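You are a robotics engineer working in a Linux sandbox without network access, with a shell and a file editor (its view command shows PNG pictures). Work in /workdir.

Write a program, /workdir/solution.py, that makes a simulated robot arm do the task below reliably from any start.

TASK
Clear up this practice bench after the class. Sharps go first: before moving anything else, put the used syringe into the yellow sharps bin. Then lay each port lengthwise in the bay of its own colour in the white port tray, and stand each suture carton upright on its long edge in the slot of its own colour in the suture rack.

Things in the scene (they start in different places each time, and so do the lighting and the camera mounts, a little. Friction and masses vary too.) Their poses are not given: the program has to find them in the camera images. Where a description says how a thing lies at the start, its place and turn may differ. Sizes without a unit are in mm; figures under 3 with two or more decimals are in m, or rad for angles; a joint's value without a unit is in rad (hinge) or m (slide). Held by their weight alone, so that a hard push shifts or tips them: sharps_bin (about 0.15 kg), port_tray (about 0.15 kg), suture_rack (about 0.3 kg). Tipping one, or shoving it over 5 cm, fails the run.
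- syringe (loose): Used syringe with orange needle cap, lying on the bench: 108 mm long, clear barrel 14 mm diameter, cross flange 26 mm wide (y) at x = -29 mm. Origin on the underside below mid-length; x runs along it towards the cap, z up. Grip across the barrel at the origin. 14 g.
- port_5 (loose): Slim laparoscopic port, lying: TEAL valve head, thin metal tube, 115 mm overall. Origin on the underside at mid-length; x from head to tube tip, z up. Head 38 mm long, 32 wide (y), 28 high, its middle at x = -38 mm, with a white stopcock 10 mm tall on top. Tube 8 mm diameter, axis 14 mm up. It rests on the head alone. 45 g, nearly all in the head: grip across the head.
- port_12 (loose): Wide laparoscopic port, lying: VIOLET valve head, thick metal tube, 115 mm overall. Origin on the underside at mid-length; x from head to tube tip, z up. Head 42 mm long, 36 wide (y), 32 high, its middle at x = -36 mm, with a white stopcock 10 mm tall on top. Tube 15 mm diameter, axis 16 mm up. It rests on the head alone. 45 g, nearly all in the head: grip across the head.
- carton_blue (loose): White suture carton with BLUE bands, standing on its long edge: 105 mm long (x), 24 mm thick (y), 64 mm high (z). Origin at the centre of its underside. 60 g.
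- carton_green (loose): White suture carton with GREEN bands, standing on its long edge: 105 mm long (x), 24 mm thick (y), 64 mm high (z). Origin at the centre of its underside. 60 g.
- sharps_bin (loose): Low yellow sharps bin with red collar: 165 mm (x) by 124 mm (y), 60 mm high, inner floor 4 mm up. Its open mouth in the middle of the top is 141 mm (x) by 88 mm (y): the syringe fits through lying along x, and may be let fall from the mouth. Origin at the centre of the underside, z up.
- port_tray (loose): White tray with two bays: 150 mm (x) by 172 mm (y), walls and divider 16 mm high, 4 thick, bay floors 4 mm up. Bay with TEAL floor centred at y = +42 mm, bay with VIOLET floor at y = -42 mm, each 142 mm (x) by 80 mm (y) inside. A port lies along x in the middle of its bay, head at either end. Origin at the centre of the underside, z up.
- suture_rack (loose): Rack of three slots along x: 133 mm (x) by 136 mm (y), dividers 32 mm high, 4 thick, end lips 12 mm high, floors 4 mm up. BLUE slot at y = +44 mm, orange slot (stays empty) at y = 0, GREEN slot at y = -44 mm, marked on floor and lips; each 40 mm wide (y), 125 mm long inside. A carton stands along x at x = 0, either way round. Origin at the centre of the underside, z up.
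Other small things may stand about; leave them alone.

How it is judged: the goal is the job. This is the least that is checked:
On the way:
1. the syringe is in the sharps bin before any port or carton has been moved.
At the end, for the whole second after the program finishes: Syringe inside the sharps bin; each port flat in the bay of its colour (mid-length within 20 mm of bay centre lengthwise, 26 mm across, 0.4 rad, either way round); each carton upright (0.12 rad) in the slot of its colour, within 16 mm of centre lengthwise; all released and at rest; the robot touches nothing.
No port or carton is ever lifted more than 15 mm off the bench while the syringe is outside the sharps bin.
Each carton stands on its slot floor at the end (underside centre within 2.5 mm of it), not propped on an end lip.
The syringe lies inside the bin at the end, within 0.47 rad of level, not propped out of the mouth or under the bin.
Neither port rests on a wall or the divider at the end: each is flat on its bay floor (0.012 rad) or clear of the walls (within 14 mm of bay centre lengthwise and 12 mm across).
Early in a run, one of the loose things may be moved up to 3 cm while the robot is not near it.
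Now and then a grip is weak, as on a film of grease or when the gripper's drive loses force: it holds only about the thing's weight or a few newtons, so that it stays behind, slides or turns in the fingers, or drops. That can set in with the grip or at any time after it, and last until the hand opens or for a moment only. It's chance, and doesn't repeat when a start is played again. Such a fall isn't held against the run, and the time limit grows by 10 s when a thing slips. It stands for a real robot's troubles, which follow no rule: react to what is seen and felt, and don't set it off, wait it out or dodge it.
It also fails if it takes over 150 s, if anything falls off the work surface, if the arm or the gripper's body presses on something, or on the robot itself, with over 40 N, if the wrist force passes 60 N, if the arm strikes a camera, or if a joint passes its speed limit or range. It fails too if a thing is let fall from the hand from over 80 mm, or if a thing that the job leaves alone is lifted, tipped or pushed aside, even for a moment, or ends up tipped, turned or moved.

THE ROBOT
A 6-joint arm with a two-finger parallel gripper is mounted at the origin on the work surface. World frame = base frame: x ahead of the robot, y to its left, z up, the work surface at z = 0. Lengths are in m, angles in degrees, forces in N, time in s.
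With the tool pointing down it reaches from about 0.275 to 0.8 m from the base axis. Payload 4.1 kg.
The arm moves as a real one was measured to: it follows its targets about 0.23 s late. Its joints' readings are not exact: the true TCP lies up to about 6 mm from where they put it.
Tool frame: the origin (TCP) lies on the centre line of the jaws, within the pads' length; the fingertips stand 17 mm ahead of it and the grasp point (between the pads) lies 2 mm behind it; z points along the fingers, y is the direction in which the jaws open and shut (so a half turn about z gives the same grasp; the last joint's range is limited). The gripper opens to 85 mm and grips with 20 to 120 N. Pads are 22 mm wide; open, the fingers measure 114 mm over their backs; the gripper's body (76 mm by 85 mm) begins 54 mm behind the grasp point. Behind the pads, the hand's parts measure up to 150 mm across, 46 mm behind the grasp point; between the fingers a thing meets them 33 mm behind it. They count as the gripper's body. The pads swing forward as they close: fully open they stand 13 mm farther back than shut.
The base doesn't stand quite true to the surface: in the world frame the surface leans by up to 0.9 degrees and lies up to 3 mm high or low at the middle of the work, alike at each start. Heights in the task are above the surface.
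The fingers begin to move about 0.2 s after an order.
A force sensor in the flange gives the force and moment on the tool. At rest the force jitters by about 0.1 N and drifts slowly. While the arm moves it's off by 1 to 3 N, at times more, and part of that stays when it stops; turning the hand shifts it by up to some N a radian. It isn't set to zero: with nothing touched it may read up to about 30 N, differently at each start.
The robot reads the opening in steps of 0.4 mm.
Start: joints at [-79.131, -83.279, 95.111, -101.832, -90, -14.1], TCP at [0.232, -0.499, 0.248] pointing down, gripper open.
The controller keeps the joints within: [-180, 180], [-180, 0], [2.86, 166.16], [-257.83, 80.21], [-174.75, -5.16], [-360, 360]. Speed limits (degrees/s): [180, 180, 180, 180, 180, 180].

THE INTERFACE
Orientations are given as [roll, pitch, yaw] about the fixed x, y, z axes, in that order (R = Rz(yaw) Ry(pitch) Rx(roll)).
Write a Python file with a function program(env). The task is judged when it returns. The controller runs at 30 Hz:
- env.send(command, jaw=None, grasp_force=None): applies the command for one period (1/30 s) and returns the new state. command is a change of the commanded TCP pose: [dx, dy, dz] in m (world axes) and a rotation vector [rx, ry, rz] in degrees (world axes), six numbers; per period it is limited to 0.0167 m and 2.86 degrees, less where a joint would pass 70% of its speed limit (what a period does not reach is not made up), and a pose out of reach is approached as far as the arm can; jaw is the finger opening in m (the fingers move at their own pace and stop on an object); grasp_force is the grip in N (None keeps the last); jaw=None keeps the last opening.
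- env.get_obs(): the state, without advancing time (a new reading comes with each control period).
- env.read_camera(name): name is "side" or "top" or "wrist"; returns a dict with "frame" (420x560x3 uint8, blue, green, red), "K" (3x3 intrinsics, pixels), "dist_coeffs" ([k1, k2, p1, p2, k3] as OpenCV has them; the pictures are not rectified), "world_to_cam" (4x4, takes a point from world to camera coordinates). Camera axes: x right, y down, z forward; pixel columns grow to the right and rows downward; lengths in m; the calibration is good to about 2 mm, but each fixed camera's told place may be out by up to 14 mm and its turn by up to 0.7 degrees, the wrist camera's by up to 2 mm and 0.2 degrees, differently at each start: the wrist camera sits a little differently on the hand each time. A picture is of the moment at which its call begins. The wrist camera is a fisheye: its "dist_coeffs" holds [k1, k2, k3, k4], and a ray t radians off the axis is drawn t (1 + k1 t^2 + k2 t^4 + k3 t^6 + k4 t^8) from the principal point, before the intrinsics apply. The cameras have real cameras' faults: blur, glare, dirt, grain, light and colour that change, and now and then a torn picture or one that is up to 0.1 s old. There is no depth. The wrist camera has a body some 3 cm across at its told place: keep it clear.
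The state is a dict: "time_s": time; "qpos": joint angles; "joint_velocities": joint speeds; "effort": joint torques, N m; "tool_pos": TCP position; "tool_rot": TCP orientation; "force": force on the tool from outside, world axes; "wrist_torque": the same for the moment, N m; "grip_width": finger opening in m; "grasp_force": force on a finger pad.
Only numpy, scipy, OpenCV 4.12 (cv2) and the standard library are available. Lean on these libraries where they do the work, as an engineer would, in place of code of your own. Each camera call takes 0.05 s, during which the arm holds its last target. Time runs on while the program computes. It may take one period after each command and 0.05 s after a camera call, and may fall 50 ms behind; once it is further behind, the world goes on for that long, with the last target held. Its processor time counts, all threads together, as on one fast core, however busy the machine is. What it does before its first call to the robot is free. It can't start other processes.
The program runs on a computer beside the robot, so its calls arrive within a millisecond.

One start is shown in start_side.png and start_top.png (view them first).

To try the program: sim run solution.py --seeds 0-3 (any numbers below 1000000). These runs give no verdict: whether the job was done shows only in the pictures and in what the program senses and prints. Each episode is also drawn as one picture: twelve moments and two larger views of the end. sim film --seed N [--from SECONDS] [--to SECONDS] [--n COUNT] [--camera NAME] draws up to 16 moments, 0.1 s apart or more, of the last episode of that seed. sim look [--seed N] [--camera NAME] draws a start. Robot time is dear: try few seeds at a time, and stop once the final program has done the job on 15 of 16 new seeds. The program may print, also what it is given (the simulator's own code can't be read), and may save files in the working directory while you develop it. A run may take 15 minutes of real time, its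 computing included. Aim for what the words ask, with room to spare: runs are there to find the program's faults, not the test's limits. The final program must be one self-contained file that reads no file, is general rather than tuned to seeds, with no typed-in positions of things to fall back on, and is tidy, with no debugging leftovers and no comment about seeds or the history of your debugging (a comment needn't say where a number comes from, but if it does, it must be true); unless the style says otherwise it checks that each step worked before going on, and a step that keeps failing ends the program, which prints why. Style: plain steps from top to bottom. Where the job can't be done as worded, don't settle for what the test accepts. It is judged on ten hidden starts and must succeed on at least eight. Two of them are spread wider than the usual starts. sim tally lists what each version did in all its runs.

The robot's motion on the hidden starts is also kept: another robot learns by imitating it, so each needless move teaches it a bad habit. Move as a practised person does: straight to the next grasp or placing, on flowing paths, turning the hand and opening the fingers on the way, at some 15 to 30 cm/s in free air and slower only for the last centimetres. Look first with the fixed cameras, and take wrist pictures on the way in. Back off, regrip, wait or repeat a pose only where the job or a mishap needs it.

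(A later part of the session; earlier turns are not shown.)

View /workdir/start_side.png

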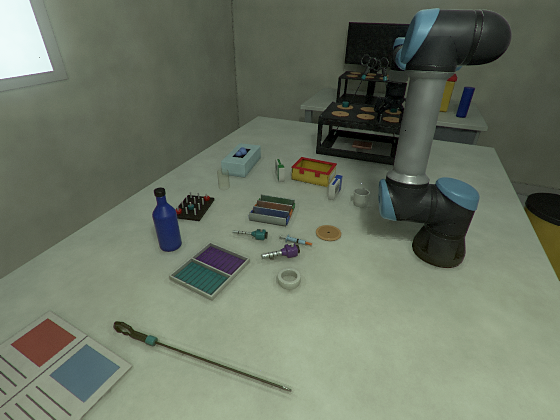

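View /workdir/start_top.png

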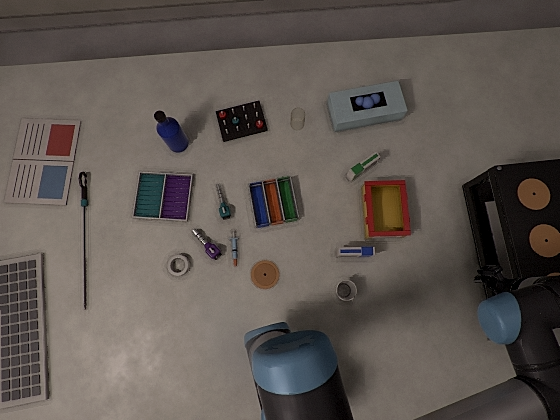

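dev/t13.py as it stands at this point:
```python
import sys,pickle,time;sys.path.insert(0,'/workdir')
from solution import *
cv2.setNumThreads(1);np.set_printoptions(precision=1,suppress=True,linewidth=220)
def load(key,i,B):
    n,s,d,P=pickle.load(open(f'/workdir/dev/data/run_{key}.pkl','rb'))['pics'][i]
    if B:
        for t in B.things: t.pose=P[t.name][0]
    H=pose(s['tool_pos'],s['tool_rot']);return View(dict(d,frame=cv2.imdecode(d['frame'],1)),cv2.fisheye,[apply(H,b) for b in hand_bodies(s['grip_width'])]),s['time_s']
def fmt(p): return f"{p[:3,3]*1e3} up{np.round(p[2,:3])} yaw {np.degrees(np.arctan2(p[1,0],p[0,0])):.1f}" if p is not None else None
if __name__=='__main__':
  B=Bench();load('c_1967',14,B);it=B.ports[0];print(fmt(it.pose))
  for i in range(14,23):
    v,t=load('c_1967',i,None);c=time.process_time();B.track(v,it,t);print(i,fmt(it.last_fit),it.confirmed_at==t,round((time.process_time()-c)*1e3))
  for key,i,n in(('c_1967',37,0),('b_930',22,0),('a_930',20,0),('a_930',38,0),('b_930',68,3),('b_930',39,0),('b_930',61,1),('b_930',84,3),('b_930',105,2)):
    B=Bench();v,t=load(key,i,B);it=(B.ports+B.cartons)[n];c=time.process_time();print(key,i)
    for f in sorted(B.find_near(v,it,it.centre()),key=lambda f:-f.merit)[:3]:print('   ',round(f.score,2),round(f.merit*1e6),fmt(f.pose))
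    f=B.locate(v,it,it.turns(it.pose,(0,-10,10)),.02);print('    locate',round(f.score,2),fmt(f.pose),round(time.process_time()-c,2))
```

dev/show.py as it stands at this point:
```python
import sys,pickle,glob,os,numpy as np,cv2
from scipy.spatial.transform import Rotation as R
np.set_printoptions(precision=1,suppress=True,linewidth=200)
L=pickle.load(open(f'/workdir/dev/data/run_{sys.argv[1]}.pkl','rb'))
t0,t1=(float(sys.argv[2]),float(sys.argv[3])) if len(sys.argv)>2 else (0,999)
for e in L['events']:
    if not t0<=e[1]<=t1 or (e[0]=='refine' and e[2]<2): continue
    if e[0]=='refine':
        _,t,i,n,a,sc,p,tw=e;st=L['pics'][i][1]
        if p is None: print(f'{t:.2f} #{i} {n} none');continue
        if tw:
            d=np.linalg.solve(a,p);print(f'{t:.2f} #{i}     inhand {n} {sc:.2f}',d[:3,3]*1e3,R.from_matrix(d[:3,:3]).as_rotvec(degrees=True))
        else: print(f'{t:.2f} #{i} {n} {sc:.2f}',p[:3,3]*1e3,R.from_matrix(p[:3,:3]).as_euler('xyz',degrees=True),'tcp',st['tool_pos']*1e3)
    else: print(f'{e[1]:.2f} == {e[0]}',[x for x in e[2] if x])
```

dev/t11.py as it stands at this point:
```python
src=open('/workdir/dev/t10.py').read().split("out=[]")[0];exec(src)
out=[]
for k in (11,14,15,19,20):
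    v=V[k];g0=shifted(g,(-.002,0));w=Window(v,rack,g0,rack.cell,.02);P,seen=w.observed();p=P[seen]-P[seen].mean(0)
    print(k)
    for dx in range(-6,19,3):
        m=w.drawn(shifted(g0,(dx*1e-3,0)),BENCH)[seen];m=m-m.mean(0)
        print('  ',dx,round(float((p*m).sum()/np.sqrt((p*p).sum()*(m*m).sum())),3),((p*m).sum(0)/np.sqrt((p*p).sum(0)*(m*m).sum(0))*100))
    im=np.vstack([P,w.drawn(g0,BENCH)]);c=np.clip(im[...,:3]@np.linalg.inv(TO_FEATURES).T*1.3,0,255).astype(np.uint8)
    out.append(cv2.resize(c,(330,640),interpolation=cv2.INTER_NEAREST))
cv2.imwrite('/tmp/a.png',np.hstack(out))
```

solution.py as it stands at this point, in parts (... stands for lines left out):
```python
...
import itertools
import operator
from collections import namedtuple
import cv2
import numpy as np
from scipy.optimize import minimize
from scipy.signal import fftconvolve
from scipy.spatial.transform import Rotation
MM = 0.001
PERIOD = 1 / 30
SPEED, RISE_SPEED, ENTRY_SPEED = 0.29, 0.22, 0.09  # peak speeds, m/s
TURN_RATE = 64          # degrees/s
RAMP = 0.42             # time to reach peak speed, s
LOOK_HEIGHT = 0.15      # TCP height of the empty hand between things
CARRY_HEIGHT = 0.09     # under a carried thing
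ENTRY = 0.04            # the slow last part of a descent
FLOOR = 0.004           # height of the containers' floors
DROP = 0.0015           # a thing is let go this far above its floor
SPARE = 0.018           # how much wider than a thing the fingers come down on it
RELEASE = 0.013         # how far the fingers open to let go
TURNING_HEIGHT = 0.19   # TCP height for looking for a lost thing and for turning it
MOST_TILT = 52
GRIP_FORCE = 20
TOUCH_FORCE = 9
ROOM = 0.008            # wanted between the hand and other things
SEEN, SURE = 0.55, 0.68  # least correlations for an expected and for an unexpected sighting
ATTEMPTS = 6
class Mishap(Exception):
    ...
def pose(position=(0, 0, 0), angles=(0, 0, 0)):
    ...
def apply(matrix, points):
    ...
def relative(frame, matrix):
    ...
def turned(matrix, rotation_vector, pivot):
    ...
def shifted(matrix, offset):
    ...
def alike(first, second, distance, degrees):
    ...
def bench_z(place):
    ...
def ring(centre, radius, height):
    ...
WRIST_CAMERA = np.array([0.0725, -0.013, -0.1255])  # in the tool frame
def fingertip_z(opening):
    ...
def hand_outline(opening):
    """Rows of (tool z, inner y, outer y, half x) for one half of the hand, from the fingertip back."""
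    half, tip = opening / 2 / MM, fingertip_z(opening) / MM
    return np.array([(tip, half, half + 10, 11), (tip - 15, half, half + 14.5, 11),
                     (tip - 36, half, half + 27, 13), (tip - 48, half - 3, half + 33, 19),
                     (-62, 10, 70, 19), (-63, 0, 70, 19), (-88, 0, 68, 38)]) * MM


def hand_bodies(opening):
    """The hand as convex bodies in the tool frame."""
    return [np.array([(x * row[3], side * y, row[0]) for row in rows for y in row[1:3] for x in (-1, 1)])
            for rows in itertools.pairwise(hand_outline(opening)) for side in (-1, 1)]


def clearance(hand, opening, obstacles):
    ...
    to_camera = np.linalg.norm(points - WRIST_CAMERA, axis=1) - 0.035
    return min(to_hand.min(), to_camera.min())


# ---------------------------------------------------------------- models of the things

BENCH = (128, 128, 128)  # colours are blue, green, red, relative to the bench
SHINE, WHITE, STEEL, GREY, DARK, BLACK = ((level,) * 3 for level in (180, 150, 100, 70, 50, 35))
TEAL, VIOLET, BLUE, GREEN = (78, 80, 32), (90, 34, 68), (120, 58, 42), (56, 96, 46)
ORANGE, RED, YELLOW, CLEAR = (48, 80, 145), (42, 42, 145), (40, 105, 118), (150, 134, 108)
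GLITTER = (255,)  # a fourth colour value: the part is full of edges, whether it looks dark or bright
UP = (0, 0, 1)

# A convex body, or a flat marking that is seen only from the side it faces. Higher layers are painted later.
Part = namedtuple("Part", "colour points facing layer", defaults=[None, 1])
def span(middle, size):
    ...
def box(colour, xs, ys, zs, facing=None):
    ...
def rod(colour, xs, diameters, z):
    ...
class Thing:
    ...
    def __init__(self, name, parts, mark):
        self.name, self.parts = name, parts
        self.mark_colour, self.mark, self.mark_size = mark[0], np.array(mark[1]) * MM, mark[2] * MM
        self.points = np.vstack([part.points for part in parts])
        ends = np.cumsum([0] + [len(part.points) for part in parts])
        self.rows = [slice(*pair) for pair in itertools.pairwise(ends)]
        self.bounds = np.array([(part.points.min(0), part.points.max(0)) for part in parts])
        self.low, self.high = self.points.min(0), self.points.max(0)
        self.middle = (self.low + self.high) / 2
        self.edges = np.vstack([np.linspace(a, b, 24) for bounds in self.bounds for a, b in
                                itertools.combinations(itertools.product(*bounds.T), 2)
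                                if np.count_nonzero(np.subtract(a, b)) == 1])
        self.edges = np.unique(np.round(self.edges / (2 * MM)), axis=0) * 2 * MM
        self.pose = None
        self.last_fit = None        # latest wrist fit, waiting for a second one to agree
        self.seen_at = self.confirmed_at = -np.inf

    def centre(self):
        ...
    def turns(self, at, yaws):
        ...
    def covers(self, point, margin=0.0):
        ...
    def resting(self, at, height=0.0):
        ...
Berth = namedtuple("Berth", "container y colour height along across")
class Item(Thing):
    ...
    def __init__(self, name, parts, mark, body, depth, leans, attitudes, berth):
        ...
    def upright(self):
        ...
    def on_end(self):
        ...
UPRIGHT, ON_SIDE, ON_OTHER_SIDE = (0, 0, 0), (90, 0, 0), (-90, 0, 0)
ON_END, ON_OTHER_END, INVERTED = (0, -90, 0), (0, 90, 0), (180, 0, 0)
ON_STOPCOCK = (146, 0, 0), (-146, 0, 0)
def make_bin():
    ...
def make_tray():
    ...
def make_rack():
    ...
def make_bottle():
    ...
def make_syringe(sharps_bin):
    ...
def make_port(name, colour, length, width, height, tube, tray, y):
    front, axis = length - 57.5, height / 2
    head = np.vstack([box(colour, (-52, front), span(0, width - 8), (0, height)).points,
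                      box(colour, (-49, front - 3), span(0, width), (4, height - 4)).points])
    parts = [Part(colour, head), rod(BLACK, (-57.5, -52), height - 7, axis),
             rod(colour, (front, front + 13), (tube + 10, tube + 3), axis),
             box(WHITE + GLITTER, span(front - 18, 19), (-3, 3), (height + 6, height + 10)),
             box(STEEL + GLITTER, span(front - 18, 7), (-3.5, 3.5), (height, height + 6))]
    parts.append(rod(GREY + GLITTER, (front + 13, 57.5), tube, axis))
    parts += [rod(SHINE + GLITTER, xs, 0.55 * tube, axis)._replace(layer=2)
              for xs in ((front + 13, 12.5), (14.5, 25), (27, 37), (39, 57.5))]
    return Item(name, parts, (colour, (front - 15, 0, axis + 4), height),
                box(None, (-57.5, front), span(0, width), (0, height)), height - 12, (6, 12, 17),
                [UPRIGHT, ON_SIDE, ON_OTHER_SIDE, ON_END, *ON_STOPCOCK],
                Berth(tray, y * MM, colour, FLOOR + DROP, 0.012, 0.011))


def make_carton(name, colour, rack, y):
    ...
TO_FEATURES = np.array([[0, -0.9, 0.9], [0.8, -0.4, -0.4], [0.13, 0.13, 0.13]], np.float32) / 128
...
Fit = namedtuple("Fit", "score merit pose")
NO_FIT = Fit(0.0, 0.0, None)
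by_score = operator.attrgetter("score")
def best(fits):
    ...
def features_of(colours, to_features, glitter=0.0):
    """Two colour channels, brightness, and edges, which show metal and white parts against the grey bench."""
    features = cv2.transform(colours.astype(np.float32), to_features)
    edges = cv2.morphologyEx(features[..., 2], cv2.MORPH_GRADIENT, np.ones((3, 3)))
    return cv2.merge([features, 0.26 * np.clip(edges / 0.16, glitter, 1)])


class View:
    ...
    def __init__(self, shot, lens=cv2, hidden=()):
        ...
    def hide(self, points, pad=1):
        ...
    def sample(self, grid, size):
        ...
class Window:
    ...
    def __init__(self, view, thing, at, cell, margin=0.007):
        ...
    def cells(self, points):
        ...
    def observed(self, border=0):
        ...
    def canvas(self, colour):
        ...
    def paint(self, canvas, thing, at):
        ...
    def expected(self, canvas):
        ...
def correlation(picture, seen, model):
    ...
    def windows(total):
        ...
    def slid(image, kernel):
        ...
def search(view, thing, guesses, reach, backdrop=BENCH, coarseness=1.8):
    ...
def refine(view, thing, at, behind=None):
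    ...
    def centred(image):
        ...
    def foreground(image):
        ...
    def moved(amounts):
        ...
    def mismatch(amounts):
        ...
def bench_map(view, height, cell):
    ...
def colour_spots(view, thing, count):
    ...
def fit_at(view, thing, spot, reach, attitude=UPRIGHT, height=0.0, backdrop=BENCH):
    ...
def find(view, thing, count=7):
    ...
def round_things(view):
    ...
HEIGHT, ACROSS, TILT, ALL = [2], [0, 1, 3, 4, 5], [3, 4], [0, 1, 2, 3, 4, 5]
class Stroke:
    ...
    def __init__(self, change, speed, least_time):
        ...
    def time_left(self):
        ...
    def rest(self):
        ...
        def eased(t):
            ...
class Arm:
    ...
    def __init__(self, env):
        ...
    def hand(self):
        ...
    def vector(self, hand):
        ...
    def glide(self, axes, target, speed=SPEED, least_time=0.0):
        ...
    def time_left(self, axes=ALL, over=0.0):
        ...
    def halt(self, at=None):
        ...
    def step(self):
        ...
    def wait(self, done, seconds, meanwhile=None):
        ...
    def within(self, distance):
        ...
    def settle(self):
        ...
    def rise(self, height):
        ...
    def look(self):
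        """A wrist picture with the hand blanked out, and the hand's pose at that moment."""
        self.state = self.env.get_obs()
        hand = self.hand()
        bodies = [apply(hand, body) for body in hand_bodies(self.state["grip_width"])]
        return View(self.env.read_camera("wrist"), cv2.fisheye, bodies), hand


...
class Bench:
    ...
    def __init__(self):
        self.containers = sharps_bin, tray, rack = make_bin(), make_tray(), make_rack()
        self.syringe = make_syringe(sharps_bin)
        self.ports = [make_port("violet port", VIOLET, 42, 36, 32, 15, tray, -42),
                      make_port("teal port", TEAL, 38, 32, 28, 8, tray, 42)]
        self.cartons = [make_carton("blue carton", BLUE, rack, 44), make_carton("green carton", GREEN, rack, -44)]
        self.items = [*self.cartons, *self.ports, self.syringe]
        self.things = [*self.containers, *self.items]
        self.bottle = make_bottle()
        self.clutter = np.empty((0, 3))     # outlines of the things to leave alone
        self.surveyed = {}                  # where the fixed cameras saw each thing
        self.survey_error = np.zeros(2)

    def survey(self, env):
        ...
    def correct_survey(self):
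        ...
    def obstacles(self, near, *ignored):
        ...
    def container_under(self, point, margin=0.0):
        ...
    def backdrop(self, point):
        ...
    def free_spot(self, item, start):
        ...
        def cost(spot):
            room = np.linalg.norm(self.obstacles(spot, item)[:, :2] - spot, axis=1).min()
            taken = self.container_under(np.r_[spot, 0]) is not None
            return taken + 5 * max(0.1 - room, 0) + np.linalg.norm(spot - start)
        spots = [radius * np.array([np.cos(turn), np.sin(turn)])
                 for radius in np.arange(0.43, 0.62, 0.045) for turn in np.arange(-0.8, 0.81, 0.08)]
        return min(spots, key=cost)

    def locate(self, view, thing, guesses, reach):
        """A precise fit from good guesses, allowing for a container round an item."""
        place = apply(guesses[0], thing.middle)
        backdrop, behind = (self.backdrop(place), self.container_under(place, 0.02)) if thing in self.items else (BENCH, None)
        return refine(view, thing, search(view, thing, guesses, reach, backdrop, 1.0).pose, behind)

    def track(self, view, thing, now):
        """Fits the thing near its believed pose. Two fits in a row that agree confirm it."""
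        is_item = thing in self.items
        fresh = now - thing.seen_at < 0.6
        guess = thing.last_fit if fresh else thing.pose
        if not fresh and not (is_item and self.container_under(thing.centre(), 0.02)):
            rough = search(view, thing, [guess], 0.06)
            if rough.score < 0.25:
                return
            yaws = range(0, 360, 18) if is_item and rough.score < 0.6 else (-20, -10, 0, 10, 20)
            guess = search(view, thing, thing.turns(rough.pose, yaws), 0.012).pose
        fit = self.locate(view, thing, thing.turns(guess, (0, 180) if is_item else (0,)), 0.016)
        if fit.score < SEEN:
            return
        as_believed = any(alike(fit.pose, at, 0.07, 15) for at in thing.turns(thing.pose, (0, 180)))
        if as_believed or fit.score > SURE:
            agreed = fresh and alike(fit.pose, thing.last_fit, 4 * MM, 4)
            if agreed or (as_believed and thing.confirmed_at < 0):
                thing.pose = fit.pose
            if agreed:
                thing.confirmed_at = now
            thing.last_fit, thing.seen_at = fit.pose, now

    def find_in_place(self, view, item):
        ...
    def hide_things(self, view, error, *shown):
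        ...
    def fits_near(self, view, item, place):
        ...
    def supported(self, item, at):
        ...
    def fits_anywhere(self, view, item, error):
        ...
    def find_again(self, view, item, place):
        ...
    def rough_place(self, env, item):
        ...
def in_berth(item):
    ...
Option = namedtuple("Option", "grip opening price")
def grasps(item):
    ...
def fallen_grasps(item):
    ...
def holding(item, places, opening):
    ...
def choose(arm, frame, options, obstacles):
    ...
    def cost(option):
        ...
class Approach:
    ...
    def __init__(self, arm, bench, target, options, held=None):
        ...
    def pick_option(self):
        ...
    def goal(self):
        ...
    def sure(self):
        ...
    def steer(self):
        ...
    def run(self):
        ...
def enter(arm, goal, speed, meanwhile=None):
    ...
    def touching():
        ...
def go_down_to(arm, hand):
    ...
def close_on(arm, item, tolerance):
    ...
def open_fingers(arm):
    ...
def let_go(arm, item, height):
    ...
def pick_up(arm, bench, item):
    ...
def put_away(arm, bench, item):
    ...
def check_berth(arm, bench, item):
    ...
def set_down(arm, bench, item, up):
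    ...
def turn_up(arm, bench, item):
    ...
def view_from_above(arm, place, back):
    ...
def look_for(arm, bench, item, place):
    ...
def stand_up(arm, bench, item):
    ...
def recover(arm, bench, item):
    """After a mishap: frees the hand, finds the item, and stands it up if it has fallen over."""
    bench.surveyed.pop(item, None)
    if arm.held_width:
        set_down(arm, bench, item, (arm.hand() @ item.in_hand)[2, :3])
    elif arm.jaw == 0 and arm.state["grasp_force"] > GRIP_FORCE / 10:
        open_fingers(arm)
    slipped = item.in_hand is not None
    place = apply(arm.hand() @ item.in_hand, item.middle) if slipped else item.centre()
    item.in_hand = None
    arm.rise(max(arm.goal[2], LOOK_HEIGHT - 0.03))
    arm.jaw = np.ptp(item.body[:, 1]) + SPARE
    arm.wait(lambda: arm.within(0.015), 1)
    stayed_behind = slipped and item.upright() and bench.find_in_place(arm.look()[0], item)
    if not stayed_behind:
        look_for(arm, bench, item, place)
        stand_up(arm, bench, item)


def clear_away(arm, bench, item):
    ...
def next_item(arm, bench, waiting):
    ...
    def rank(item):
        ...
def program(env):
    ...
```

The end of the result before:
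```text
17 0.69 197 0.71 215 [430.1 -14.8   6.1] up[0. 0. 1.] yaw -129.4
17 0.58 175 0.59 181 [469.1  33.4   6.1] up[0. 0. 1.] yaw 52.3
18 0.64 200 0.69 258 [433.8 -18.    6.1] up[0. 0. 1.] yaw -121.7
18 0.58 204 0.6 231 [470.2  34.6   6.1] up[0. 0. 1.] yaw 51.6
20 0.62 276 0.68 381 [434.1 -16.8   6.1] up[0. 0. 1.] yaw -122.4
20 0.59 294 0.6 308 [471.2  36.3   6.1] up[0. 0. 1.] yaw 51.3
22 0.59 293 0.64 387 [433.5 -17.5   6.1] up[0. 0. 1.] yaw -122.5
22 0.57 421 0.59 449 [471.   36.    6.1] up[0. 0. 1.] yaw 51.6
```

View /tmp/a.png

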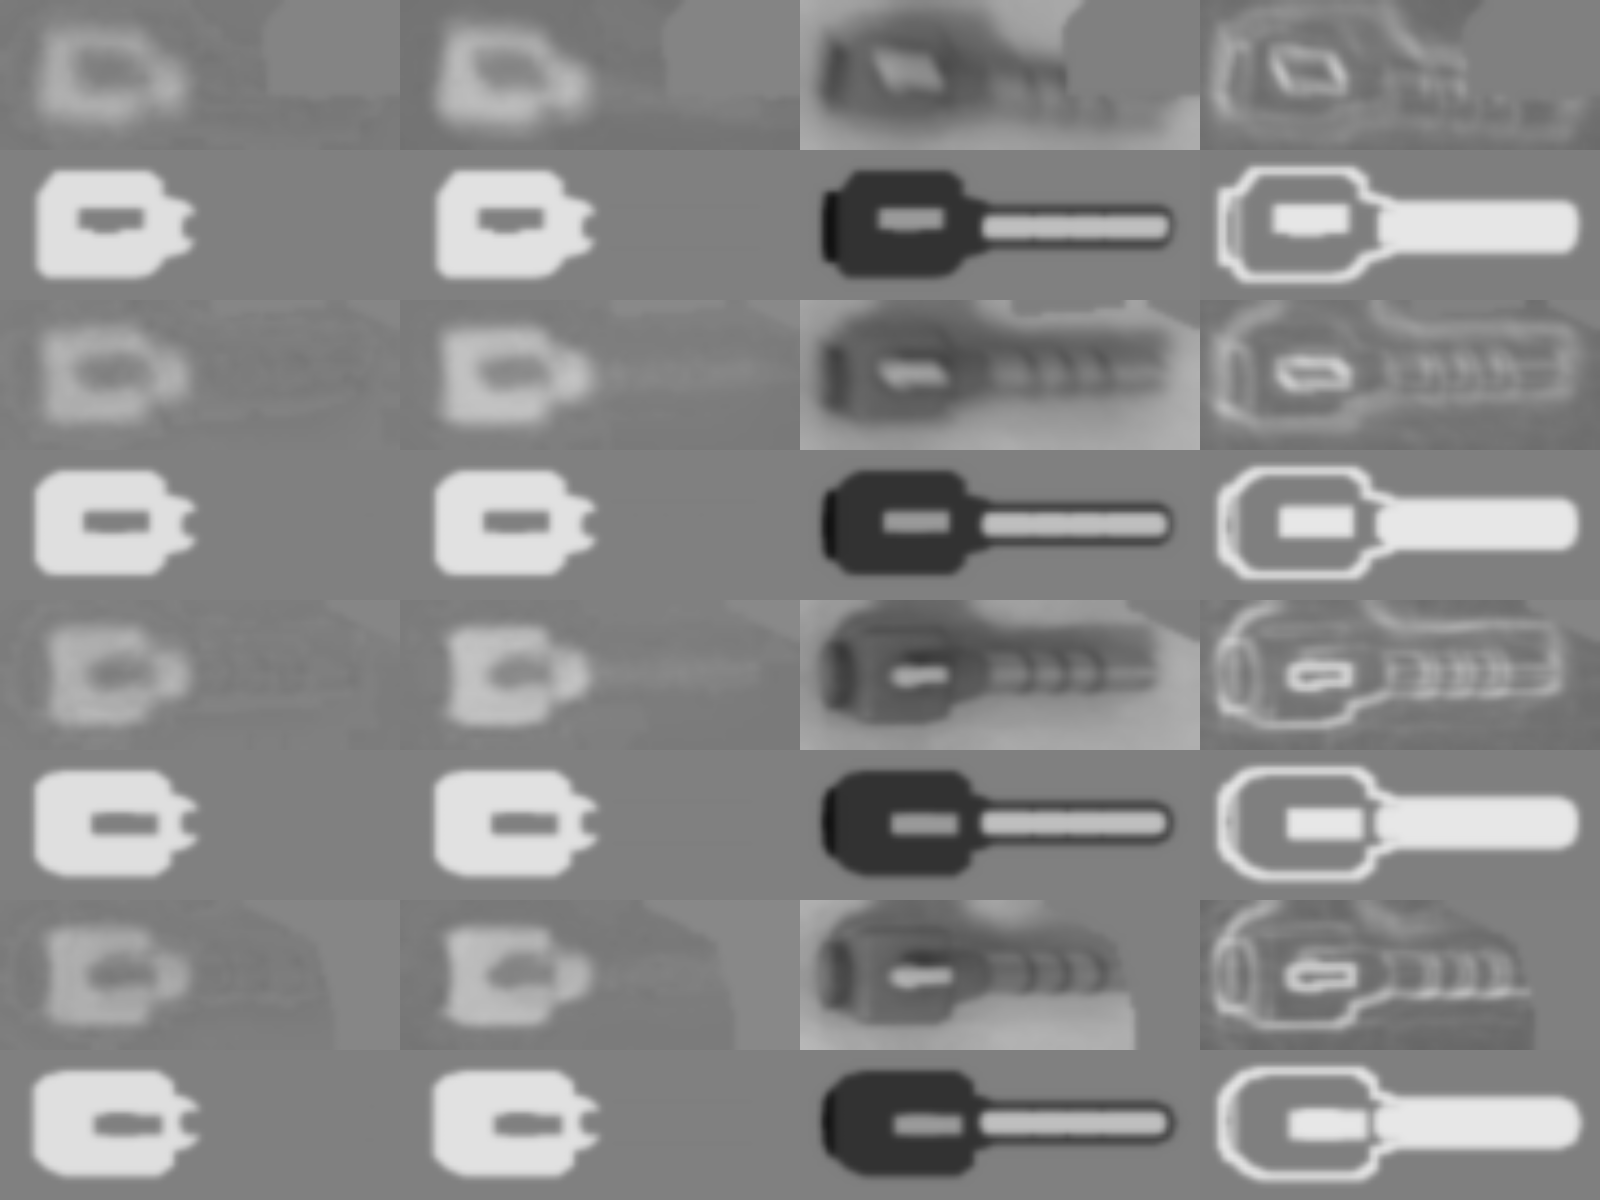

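```bash
cd /workdir/dev && cat > t16.py <<'E'
from t13 import *
import glob
D=[];tiles=[]
for f in sorted(glob.glob('data/run_*.pkl')):
    key=f[9:-4];L=pickle.load(open(f,'rb'))
    for name in ('violet port','teal port'):
        tc=[e[1] for e in L['events'] if e[0]=='close_on' and name in e[2]]
        if not tc: continue
        ev=[e for e in L['events'] if e[0]=='refine' and e[3]==name and tc[0]-3.2<e[1]<tc[0] and e[6] is not None and e[5]>.5 and not e[7] and L['pics'][e[2]][0]=='wrist']
        ev=list({e[2]:e for e in ev}.values())
        if not ev: continue
        b=max(ev,key=lambda e:e[5]);print(key,name,[(e[2],round(e[5],2),round(np.degrees(np.arctan2(e[6][1,0],e[6][0,0])))) for e in ev])
        for e in ev: D.append((key,name,e[2],b[6],L['pics'][e[2]][1],L['pics'][e[2]][2]))
        it={t.name:t for t in Bench().things}[name]
        for e in (ev[0],ev[len(ev)//2],ev[-1]):
            v,_=load(key,e[2],None);o=apply(b[6],(-130*MM,-30*MM,.016));g=np.c_[b[6][:3,:2]*.0008,o]
            rays=v.to_camera[:3,:3]@g;rays[:,2]+=v.to_camera[:3,3]
            m=cv2.fisheye.initUndistortRectifyMap(v.K,v.distortion,np.eye(3),np.linalg.inv(rays),(250,75),cv2.CV_32FC1)
            im=cv2.remap(v.picture,*m,1)[...,:3].copy();cv2.putText(im,key,(2,12),0,.4,(0,0,255));tiles.append(im)
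pickle.dump(D,open('data/ports.pk','wb'))
while len(tiles)%6:tiles.append(0*tiles[0])
cv2.imwrite('/tmp/a.png',np.vstack([np.hstack(tiles[i:i+6]) for i in range(0,len(tiles),6)]))
E
python3 t16.py; cat t8.py
```

View /tmp/a.png

```text
a_930 violet port [(14, 0.71, 73), (15, 0.77, 73), (16, 0.74, 72), (17, 0.72, 71), (18, 0.71, 70), (19, 0.7, 70)]
b_930 violet port [(14, np.float64(0.55), 69), (15, np.float64(0.71), 73), (16, np.float64(0.75), 73), (17, np.float64(0.75), 73), (18, np.float64(0.76), 73), (19, np.float64(0.76), 73), (20, np.float64(0.76), 73), (21, np.float64(0.74), 73)]
b_930 teal port [(40, np.float64(0.84), -125), (41, np.float64(0.83), -124), (42, np.float64(0.81), -125), (43, np.float64(0.81), -125), (44, np.float64(0.77), -125), (45, np.float64(0.77), -124), (46, np.float64(0.76), -124)]
c_1967 violet port [(15, np.float64(0.66), -80), (16, np.float64(0.75), -80), (17, np.float64(0.75), -80), (18, np.float64(0.74), -80), (19, np.float64(0.73), -80), (20, np.float64(0.7), -80), (21, np.float64(0.65), -81)]
c_1967 teal port [(34, np.float64(0.7), 57), (35, np.float64(0.67), 66), (36, np.float64(0.68), 87), (37, np.float64(0.67), 87), (38, np.float64(0.73), 60), (39, np.float64(0.71), 85), (40, np.float64(0.83), -103), (41, np.float64(0.82), -103), (42, np.float64(0.8), -104), (43, np.float64(0.8), -104)]
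d_-5201 violet port [(56, np.float64(0.75), 55), (57, np.float64(0.76), 54), (58, np.float64(0.75), 55), (59, np.float64(0.73), 54), (60, np.float64(0.71), 54), (61, np.float64(0.72), 54), (62, np.float64(0.69), 54)]
d_-5201 teal port [(14, np.float64(0.66), -4), (15, np.float64(0.63), -5), (16, np.float64(0.61), -5), (17, np.float64(0.64), -8), (18, np.float64(0.74), -5), (19, np.float64(0.75), -6), (20, np.float64(0.75), -5)]
d_-5309 violet port [(61, np.float64(0.55), 48), (62, np.float64(0.64), -135), (63, np.float64(0.68), -135), (64, np.float64(0.72), -134), (65, np.float64(0.72), -134), (66, np.float64(0.72), -134), (67, np.float64(0.71), -134), (68, np.float64(0.69), -134)]
d_-5309 teal port [(19, np.float64(0.7), -152), (20, np.float64(0.77), -151), (21, np.float64(0.77), -152), (22, np.float64(0.77), -152), (23, np.float64(0.77), -151), (24, np.float64(0.76), -151), (25, np.float64(0.75), -151)]
d_-5909 violet port [(16, np.float64(0.78), -32), (17, np.float64(0.77), -32), (18, np.float64(0.76), -32), (19, np.float64(0.75), -31), (20, np.float64(0.75), -31), (21, np.float64(0.75), -31), (22, np.float64(0.74), -31)]
d_-5909 teal port [(54, np.float64(0.74), 68), (55, np.float64(0.78), 67), (56, np.float64(0.76), 66), (57, np.float64(0.75), 67), (58, np.float64(0.76), 70), (59, np.float64(0.77), 70), (60, np.float64(0.78), 68), (61, np.float64(0.78), 67)]
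d_2174 violet port [(18, np.float64(0.58), 45), (19, np.float64(0.64), 45), (20, np.float64(0.69), 44), (21, np.float64(0.75), 42), (22, np.float64(0.75), 44), (23, np.float64(0.72), 43), (24, np.float64(0.72), 43)]
d_2174 teal port [(34, np.float64(0.54), 112), (35, np.float64(0.52), 114), (36, np.float64(0.71), 156), (37, np.float64(0.74), 156), (38, np.float64(0.76), 156), (39, np.float64(0.75), 156), (40, np.float64(0.76), 155), (41, np.float64(0.76), 155), (42, np.float64(0.75), 155), (43, np.float64(0.74), 155)]
e_-6488 violet port [(27, np.float64(0.69), -126), (28, np.float64(0.72), -124), (29, np.float64(0.73), -126), (30, np.float64(0.7), -122), (31, np.float64(0.7), -122), (32, np.float64(0.67), -122), (33, np.float64(0.59), 58)]
e_-6488 teal port [(52, np.float64(0.71), 175), (53, np.float64(0.76), 176), (54, np.float64(0.75), 176), (55, np.float64(0.73), 176), (56, np.float64(0.72), 178), (57, np.float64(0.72), 176), (58, np.float64(0.74), 178), (59, np.float64(0.76), 178), (60, np.float64(0.74), 178)]
e_359 violet port [(63, np.float64(0.65), 63), (64, np.float64(0.64), 58), (65, np.float64(0.68), 64), (66, np.float64(0.69), 59), (67, np.float64(0.73), 63), (68, np.float64(0.76), 63), (69, np.float64(0.76), 63), (70, np.float64(0.76), 64), (71, np.float64(0.75), 62), (72, np.float64(0.73), 63), (73, np.float64(0.71), 62), (74, np.float64(0.68), 65)]
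e_359 teal port [(30, np.float64(0.69), 60), (31, np.float64(0.72), 61), (32, np.float64(0.73), 63), (33, np.float64(0.77), 62), (34, np.float64(0.77), 62), (35, np.float64(0.74), 62), (36, np.float64(0.72), 62)]
f_-6488 violet port [(15, np.float64(0.66), -128), (16, np.float64(0.68), -126), (17, np.float64(0.71), -129), (18, np.float64(0.61), 51), (19, np.float64(0.6), 52), (20, np.float64(0.6), 52), (21, np.float64(0.59), 52), (22, np.float64(0.59), 53)]
f_-6488 teal port [(124, np.float64(0.81), -179), (125, np.float64(0.82), -179), (126, np.float64(0.81), -179), (127, np.float64(0.81), -179), (128, np.float64(0.82), -179), (129, np.float64(0.81), -179), (130, np.float64(0.81), -179), (131, np.float64(0.8), -179), (132, np.float64(0.69), 3)]
f_359 violet port [(51, np.float64(0.6), -113), (52, np.float64(0.71), 65), (53, np.float64(0.75), 61), (54, np.float64(0.72), 74), (55, np.float64(0.7), 64), (56, np.float64(0.74), 64), (57, np.float64(0.75), 64), (58, np.float64(0.75), 64), (59, np.float64(0.74), 63), (60, np.float64(0.72), 63), (61, np.float64(0.7), 63), (62, np.float64(0.7), 61)]
f_359 teal port [(18, np.float64(0.71), 60), (19, np.float64(0.72), 61), (20, np.float64(0.76), 61), (21, np.float64(0.78), 62), (22, np.float64(0.77), 62), (23, np.float64(0.76), 63), (24, np.float64(0.74), 63)]
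import sys,pickle,glob,time;sys.path.insert(0,'/workdir')
from solution import *
cv2.setNumThreads(1)
PP=pickle.load(open('/workdir/dev/data/poses.pkl','rb'))
for k,f in enumerate(sorted(glob.glob('/workdir/dev/data/start_*'))[:24]):
    d=pickle.load(open(f,'rb'))
    class E:
        def read_camera(s,n):return d[n]
    b=Bench();t=time.process_time();b.survey(E());t=time.process_time()-t
    print(k,round(t,2),[round(np.linalg.norm((th.pose-p)[:2,3])*1e3) for th,p in zip(b.things,PP[k].values())],len(b.clutter)/24,len(b.obstacles(b.syringe.centre())),[next_item(type('A',(),{'goal':np.zeros(6)}),b,b.ports+b.cartons).name])
```

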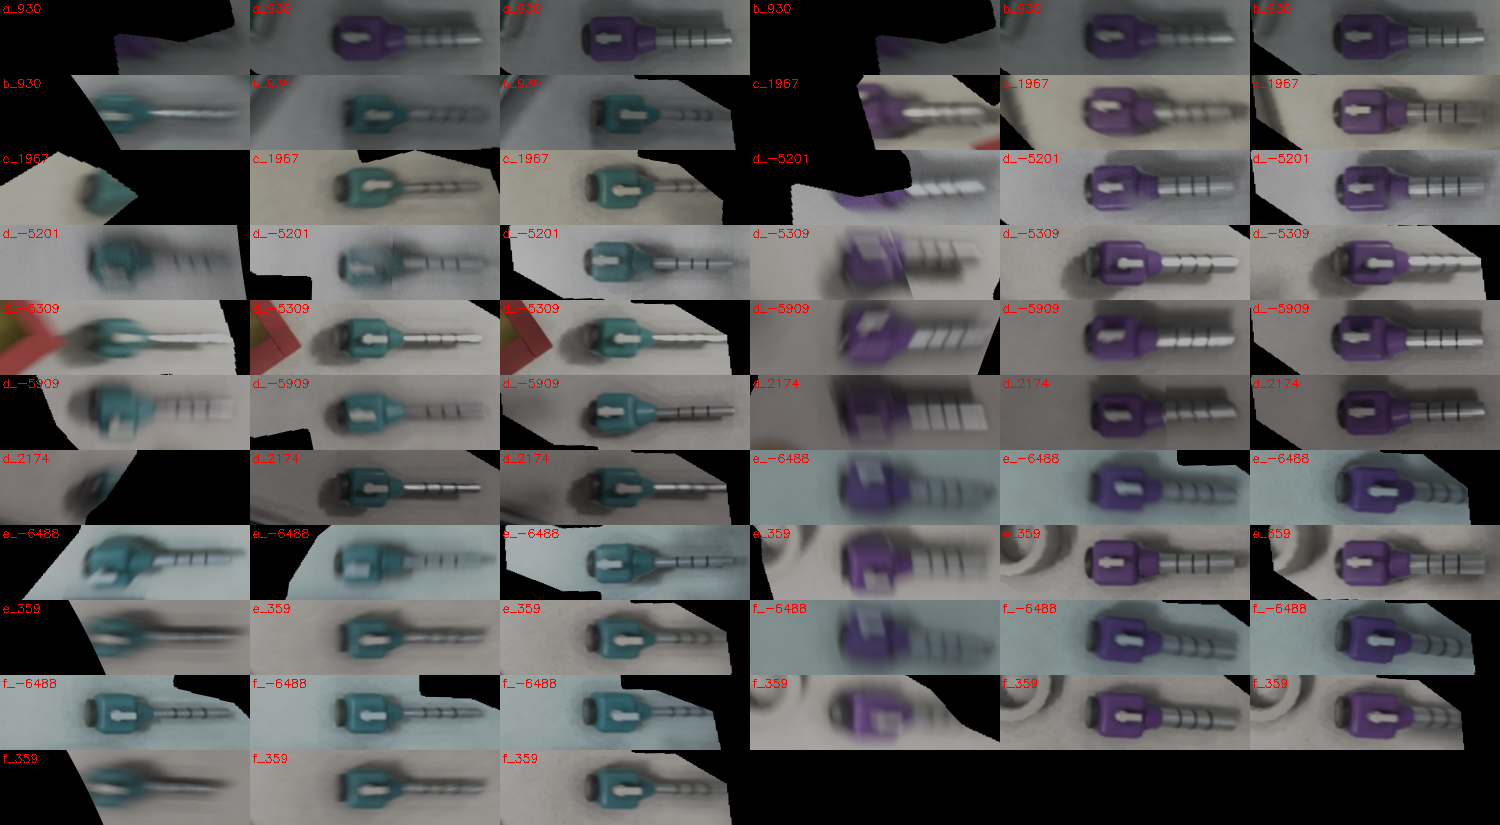

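```bash
cd /workdir/dev && cat > t17.py <<'E'
import sys,pickle,numpy as np,cv2
from multiprocessing import Pool
cv2.setNumThreads(1);np.set_printoptions(precision=2,suppress=True,linewidth=220)
src=open('../solution.py').read();D=pickle.load(open('data/ports.pk','rb'))
def run(var):
    s=src
    for a,b in var: assert a in s,a;s=s.replace(a,b)
    S={};exec(s,S);g=type('G',(),S);T={t.name:t for t in S['Bench']().things};R=[]
    for key,name,i,p,st,d in D:
        H=S['pose'](st['tool_pos'],st['tool_rot']);v=S['View'](dict(d,frame=cv2.imdecode(d['frame'],1)),cv2.fisheye,[S['apply'](H,b) for b in S['hand_bodies'](st['grip_width'])]);it=T[name]
        if np.linalg.norm(st['tool_pos'][:2]-S['apply'](p,it.mark)[:2])>.06: continue
        f=[S['search'](v,it,[q],.016,S['BENCH'],1.0) for q in it.turns(p,(0,180))]
        r=[S['refine'](v,it,x.pose) for x in f]
        if r[0].pose is None: continue
        y=np.linalg.solve(p,r[0].pose)
        R.append((key+name[0],r[0].score,f[0].score-f[1].score,r[0].score-r[1].score,np.log(f[0].merit/max(f[1].merit,1e-9)),np.degrees(np.arctan2(y[1,0],y[0,0]))))
    A=np.array([r[1:] for r in R]);K=np.array([r[0] for r in R])
    sd=np.array([A[K==k,4].std() for k in np.unique(K)])
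    return f"{[b for a,b in var]}\n  n {len(A)} score {np.quantile(A[:,0],[0,.05,.5])} dsearch {np.quantile(A[:,1],[0,.05,.5])} dref {np.quantile(A[:,2],[0,.05,.5])} dmerit {np.quantile(A[:,3],[0,.05,.5])} yawsd {sd.mean():.2f} {sd.max():.2f} s7 {A[K=='f_-6488v',4].round(0)}"
sh=lambda x:("(180, 150, 100,",f"({x}, 150, 100,");ed=lambda x:("edges / 0.16",f"edges / {x}");w=lambda x:("0.26 * np.clip",f"{x} * np.clip");gr=lambda x:("rod(GREY + GLITTER",f"rod(({x},)*3 + GLITTER")
V=[[],[sh(150)],[sh(125)],[sh(105)],[sh(125),gr(85)],[sh(150),ed(.11)],[sh(125),ed(.11)],[sh(125),ed(.08)],[sh(125),ed(.11),w(.2)],[sh(105),ed(.11),gr(85)],[sh(125),w(.18)]]
if __name__=='__main__':
    for r in Pool(4).imap(run,V):print(r)
E
nproc; time python3 t17.py
```

```text
4
[]
  n 124 score [0.6  0.68 0.75] dsearch [0.01 0.04 0.12] dref [0.03 0.05 0.12] dmerit [-0.42 -0.02  0.61] yawsd 0.79 3.63 s7 [-1.  7.  7.  6.  7.  7.]
['(150, 150, 100,']
  n 124 score [0.62 0.68 0.75] dsearch [0.04 0.06 0.14] dref [0.03 0.06 0.13] dmerit [-0.19  0.15  0.68] yawsd 0.81 2.83 s7 [0. 7. 7. 6. 7. 7.]
['(125, 150, 100,']
  n 124 score [0.63 0.69 0.75] dsearch [0.04 0.09 0.14] dref [0.04 0.07 0.14] dmerit [0.   0.27 0.77] yawsd 0.91 2.89 s7 [-0.  2.  7.  6.  7.  7.]
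['(105, 150, 100,']
  n 124 score [0.62 0.68 0.75] dsearch [0.05 0.1  0.15] dref [0.01 0.07 0.15] dmerit [0.17 0.35 0.8 ] yawsd 0.98 3.05 s7 [-1.  2.  7.  6.  7.  7.]
['(125, 150, 100,', 'rod((85,)*3 + GLITTER']
  n 124 score [0.63 0.69 0.75] dsearch [0.04 0.08 0.13] dref [0.03 0.07 0.13] dmerit [-0.11  0.2   0.69] yawsd 0.95 2.68 s7 [0. 7. 7. 7. 7. 7.]
['(150, 150, 100,', 'edges / 0.11']
  n 124 score [0.61 0.68 0.75] dsearch [0.05 0.07 0.15] dref [0.04 0.07 0.14] dmerit [-0.13  0.25  0.79] yawsd 0.89 3.08 s7 [-1.  8.  7.  7.  7.  7.]
['(125, 150, 100,', 'edges / 0.11']
  n 124 score [0.62 0.68 0.75] dsearch [0.05 0.09 0.15] dref [0.02 0.06 0.15] dmerit [0.06 0.36 0.87] yawsd 1.01 3.26 s7 [-1.  2.  7.  6.  7.  7.]
['(125, 150, 100,', 'edges / 0.08']
  n 124 score [0.61 0.67 0.74] dsearch [0.05 0.1  0.16] dref [0.04 0.06 0.15] dmerit [0.14 0.38 0.91] yawsd 1.01 3.85 s7 [-2.  1.  7.  7.  7.  7.]
['(125, 150, 100,', 'edges / 0.11', '0.2 * np.clip']
  n 125 score [0.52 0.68 0.76] dsearch [0.04 0.08 0.13] dref [0.   0.05 0.12] dmerit [-0.06  0.19  0.67] yawsd 0.96 3.53 s7 [-0.  7.  6. -1.  7.  7.]
['(105, 150, 100,', 'edges / 0.11', 'rod((85,)*3 + GLITTER']
  n 124 score [0.62 0.67 0.75] dsearch [0.05 0.09 0.15] dref [0.02 0.06 0.15] dmerit [0.11 0.37 0.85] yawsd 1.18 3.82 s7 [-3.  2.  7.  6.  7.  8.]
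['(125, 150, 100,', '0.18 * np.clip']
  n 124 score [0.65 0.69 0.77] dsearch [0.02 0.07 0.11] dref [0.   0.05 0.11] dmerit [-0.08  0.12  0.56] yawsd 0.72 2.41 s7 [-0.  6.  7.  5.  6.  6.]

real	0m36.277s
user	2m11.027s
sys	0m0.675s
```

```bash
cd /workdir && cat > /tmp/e.py <<'E'
exec(open('dev/ed.py').read())
rep('''SHINE, WHITE, STEEL, GREY, DARK, BLACK = ((level,) * 3 for level in (180, 150, 100, 70, 50, 35))''','''WHITE, STEEL, GREY, DARK, BLACK = ((level,) * 3 for level in (150, 105, 70, 50, 35))''')
rep("rod(SHINE + GLITTER","rod(STEEL + GLITTER")
rep("edges / 0.16","edges / 0.13")
rep('''        self.last_fit = None        # latest wrist fit, waiting for a second one to agree
''','''        self.last_fit = None        # latest wrist fit, waiting for a second one to agree
        self.heading = np.zeros(2)  # which way it points, summed over the wrist pictures
''')
between("    def locate(self","    def track(",'''    def setting(self, thing, at):
        """The colour of the floor under a thing, and the container round it if there is one."""
        place = apply(at, thing.middle)
        return (self.backdrop(place), self.container_under(place, 0.02)) if thing in self.items else (BENCH, None)

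    def locate(self, view, item, guesses, reach):
        """A precise fit from good guesses."""
        backdrop, behind = self.setting(item, guesses[0])
        return refine(view, item, search(view, item, guesses, reach, backdrop, 1.0).pose, behind)

''')
between("        if not fresh and not (is_item","        if fit.score < SEEN:\n            return\n        as_b",'''        backdrop, behind = self.setting(thing, guess)
        if not fresh and not behind:
            rough = search(view, thing, [guess], 0.06)
            if rough.score < 0.25:
                return
            yaws = range(0, 360, 18) if is_item and rough.score < 0.6 else (-20, -10, 0, 10, 20)
            guess = search(view, thing, thing.turns(rough.pose, yaws), 0.012).pose
        ways = [search(view, thing, [at], 0.016, backdrop, 1.0) for at in thing.turns(guess, (0, 180)[:1 + is_item])]
        if min(way.score for way in ways) < 0.1:
            return
        heading = thing.heading + sum(way.score * way.pose[:2, 0] for way in ways)
        fit = refine(view, thing, max(ways, key=lambda way: heading @ way.pose[:2, 0]).pose, behind)
''')
rep('''            thing.last_fit, thing.seen_at = fit.pose, now''','''            thing.last_fit, thing.seen_at, thing.heading = fit.pose, now, heading''')
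rep('''    item.in_hand = None
    arm.rise(max(arm.goal[2], LOOK''','''    item.in_hand, item.heading = None, np.zeros(2)
    arm.rise(max(arm.goal[2], LOOK''')
save()
E
cat dev/ed.py; python3 /tmp/e.py && sed -n '/def track/,/def find_in_place/p' solution.py; cd dev; python3 t8.py; python3 show.py f_-6488 76 90 2>/dev/null
```

```text
s=open('/workdir/solution.py').read()
def rep(a,b,n=1):
    global s
    assert s.count(a)==n,(a,s.count(a));s=s.replace(a,b)
def between(a,b,new):
    global s
    i=s.index(a);j=s.index(b,i);s=s[:i]+new+s[j:]
def save(): open('/workdir/solution.py','w').write(s)
    def track(self, view, thing, now):
        """Fits the thing near its believed pose. Two fits in a row that agree confirm it."""
        is_item = thing in self.items
        fresh = now - thing.seen_at < 0.6
        guess = thing.last_fit if fresh else thing.pose
        backdrop, behind = self.setting(thing, guess)
        if not fresh and not behind:
            rough = search(view, thing, [guess], 0.06)
            if rough.score < 0.25:
                return
            yaws = range(0, 360, 18) if is_item and rough.score < 0.6 else (-20, -10, 0, 10, 20)
            guess = search(view, thing, thing.turns(rough.pose, yaws), 0.012).pose
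        ways = [search(view, thing, [at], 0.016, backdrop, 1.0) for at in thing.turns(guess, (0, 180)[:1 + is_item])]
        if min(way.score for way in ways) < 0.1:
            return
        heading = thing.heading + sum(way.score * way.pose[:2, 0] for way in ways)
        fit = refine(view, thing, max(ways, key=lambda way: heading @ way.pose[:2, 0]).pose, behind)
        if fit.score < SEEN:
            return
        as_believed = any(alike(fit.pose, at, 0.07, 15) for at in thing.turns(thing.pose, (0, 180)))
        if as_believed or fit.score > SURE:
            agreed = fresh and alike(fit.pose, thing.last_fit, 4 * MM, 4)
            if agreed or (as_believed and thing.confirmed_at < 0):
                thing.pose = fit.pose
            if agreed:
                thing.confirmed_at = now
            thing.last_fit, thing.seen_at, thing.heading = fit.pose, now, heading

    def find_in_place(self, view, item):
0 1.21 [1, 1, 1, 1, 1, 1, 2, 1] 13.0 1273 ['violet port']
1 1.73 [0, 0, 9, 0, 0, 0, 2, 0] 13.0 1824 ['teal port']
2 1.72 [1, 1, 5, 0, 1, 2, 1, 0] 13.0 793 ['teal port']
3 1.9 [0, 2, 1, 0, 0, 0, 1, 1] 9.0 1303 ['teal port']
4 2.99 [0, 0, 5, 1, 0, 0, 3, 0] 2.0 2554 ['violet port']
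5 2.7 [0, 2, 4, 0, 0, 2, 2, 0] 13.0 1480 ['violet port']
6 1.17 [0, 0, 2, 0, 0, 1, 1, 0] 13.0 1750 ['teal port']
7 2.75 [1, 2, 13, 0, 0, 0, 1, 17] 13.0 2143 ['violet port']
8 1.35 [0, 1, 1, 1, 0, 1, 2, 0] 13.0 1150 ['violet port']
9 1.47 [0, 1, 6, 0, 0, 2, 0, 0] 13.0 2535 ['violet port']
10 0.97 [1, 1, 1, 0, 0, 1, 1, 0] 13.0 1927 ['teal port']
11 1.12 [2, 1, 11, 1, 0, 1, 1, 0] 13.0 1457 ['teal port']
12 1.91 [1, 2, 3, 0, 0, 1, 1, 0] 13.0 2248 ['teal port']
13 1.19 [1, 1, 3, 1, 1, 0, 1, 0] 13.0 2304 ['teal port']
14 1.46 [0, 1, 6, 0, 0, 2, 1, 0] 13.0 1224 ['teal port']
15 1.71 [1, 0, 3, 0, 0, 2, 1, 21] 13.0 1773 ['violet port']
16 2.3 [0, 1, 1, 0, 0, 3, 1, 1] 13.0 1441 ['violet port']
17 2.48 [0, 0, 2, 0, 0, 1, 3, 0] 13.0 1597 ['violet port']
18 2.0 [1, 0, 4, 0, 1, 1, 2, 0] 13.0 2208 ['violet port']
19 1.34 [0, 1, 1, 0, 0, 1, 0, 0] 13.0 2428 ['teal port']
20 1.58 [0, 0, 1, 0, 1, 0, 0, 0] 13.0 682 ['teal port']
21 3.65 [1, 2, 4, 0, 0, 2, 2, 1] 4.0 1581 ['violet port']
22 2.28 [0, 1, 5, 0, 1, 1, 1, 0] 15.0 1037 ['violet port']
23 2.3 [0, 1, 3, 0, 1, 4, 0, 1] 4.0 1870 ['violet port']
77.62 #97 port tray 0.90 [563.3 301.9   7.3] [0.  0.  6.1] tcp [516.6 259.1 190. ]
77.72 #98 violet port 0.55 [503.5 253.7  23.5] [   0.     0.  -170.8] tcp [516.7 259.1 190. ]
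77.91 #99 violet port 0.56 [504.  253.6  23.5] [   0.    0. -171.] tcp [521.1 259.2 190.1]
78.09 #100 violet port 0.54 [504.4 253.3  23.5] [   0.     0.  -170.6] tcp [532.  259.3 190. ]
78.28 #101 violet port 0.54 [504.3 253.4  23.5] [   0.    0. -171.] tcp [537.9 259.3 189. ]
78.46 #102 violet port 0.53 [504.7 253.2  23.5] [   0.     0.  -170.6] tcp [539.7 259.3 181.4]
78.64 #103 violet port 0.51 [505.  254.1  23.5] [   0.     0.  -171.2] tcp [540.2 259.4 162.6]
78.83 #104 violet port 0.48 [506.9 254.4  23.5] [   0.    0. -171.] tcp [540.4 259.4 136.5]
79.01 #105 violet port 0.51 [506.2 254.4  23.5] [   0.     0.  -170.9] tcp [540.3 259.4 111.8]
79.79 == enter []
80.16 == close_on ['violet port']
80.59 #106 port tray 0.93 [562.9 301.9   7.3] [0.  0.  6.4] tcp [540.  259.2  65.2]
80.78 #107 port tray 0.93 [562.6 302.1   7.3] [0.  0.  6.1] tcp [540.4 259.4  89.5]
80.96 #108 port tray 0.94 [562.6 302.    7.3] [0.  0.  5.9] tcp [543.8 259.7 110.5]
81.17 #109 port tray 0.94 [562.4 301.8   7.3] [0.  0.  6.2] tcp [562.7 261.3 120. ]
81.36 #110 port tray 0.94 [562.  300.7   7.3] [0.  0.  6.6] tcp [585.8 263.  110.9]
81.54 #111 port tray 0.93 [561.2 301.1   7.3] [0.  0.  6.4] tcp [598.5 263.8  94.8]
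82.16 == enter []
82.96 == let_go ['violet port']
82.96 #112 violet port 0.71 [564.9 260.9  11.5] [  -0.     0.2 -173.5] tcp [603.1 263.8  85.5]
82.96 == check_berth ['violet port']
82.96 #113 teal port 0.65 [650.9 145.8   8.4] [ 0.  0. 15.] tcp [603.2 263.8  94.7]
83.09 #113 port tray 0.86 [562.4 302.6   7.3] [0.  0.  6.8] tcp [603.2 263.8  94.7]
83.09 #113 suture rack none
83.19 #114 teal port 0.60 [651.7 148.3   8.4] [ 0.   0.  15.2] tcp [603.3 263.8 121. ]
83.28 #114 suture rack 0.63 [656.7  26.4   7.8] [ 0.   0.  -2.9] tcp [603.3 263.8 121. ]
83.38 #115 teal port 0.65 [653.  147.1   8.4] [ 0.  0. 15.] tcp [603.3 261.2 138.8]
83.56 #116 teal port 0.65 [650.6 147.1   8.4] [ 0.   0.  15.1] tcp [604.2 247.9 147.1]
83.74 #117 teal port 0.65 [650.7 147.4   8.4] [ 0.   0.  14.9] tcp [607.  220.7 149.4]
83.92 #118 teal port 0.65 [652.  139.6   8.4] [ 0.  0. 15.] tcp [610.4 187.  148.8]
84.11 #119 teal port 0.66 [651.9 141.7   8.4] [ 0.   0.  14.6] tcp [612.8 158.2 140.8]
84.33 #120 teal port 0.68 [653.  141.4   8.4] [0.  0.  5.9] tcp [613.8 141.6 118. ]
84.51 #121 teal port 0.83 [581.8 136.5   8.4] [   0.     0.  -177.7] tcp [614.4 135.3  94.9]
85.09 == enter []
86.89 #122 teal port 0.63 [649.6 154.8  42.2] [146.    0.   15.1] tcp [631.2 136.3 188.6]
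86.89 #122 teal port 0.62 [610.3 137.4  66. ] [-173.1  -90.     0. ] tcp [631.2 136.3 188.6]
86.89 #122 teal port 0.68 [584.8 144.7  42.2] [-146.   -0.  180.] tcp [631.2 136.3 188.6]
86.89 #122 teal port 0.73 [583.  150.7  25. ] [ -90.     0.  -178.3] tcp [631.2 136.3 188.6]
86.89 #122 teal port 0.73 [583.2 122.7  25. ] [  90.     0.  -179.5] tcp [631.2 136.3 188.6]
86.89 #122 teal port 0.81 [583.  136.6   9. ] [   0.     0.  -179.1] tcp [631.2 136.3 188.6]
86.89 == look_for ['teal port']
86.89 #123 teal port 0.81 [583.1 136.4   9. ] [   0.     0.  -178.9] tcp [632.6 136.7 190. ]
88.50 #123 port tray 0.87 [564.  300.5   7.3] [0.  0.  6.4] tcp [632.6 136.7 190. ]
88.50 #123 suture rack 0.92 [668.   24.5   7.8] [ 0.   0.  -3.9] tcp [632.6 136.7 190. ]
88.65 #124 teal port 0.81 [583.1 136.4   9. ] [   0.     0.  -178.9] tcp [632.6 136.7 190. ]
88.83 #125 teal port 0.82 [582.7 136.7   9. ] [   0.     0.  -178.9] tcp [632.1 136.9 190. ]
89.02 #126 teal port 0.81 [582.8 136.7   9. ] [   0.     0.  -179.1] tcp [629.6 138.1 189.9]
89.20 #127 teal port 0.81 [583.2 136.4   9. ] [   0.     0.  -179.4] tcp [625.7 140.2 189. ]
89.38 #128 teal port 0.82 [582.8 136.8   9. ] [   0.     0.  -178.8] tcp [622.8 141.7 181.4]
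89.57 #129 teal port 0.81 [583.2 136.6   9. ] [   0.     0.  -178.7] tcp [622.  142.1 162.7]
89.75 #130 teal port 0.81 [583.1 137.    9. ] [   0.     0.  -178.5] tcp [621.9 142.3 136.3]
89.93 #131 teal port 0.80 [583.6 136.7   9. ] [   0.     0.  -178.7] tcp [621.8 142.5 109. ]
```

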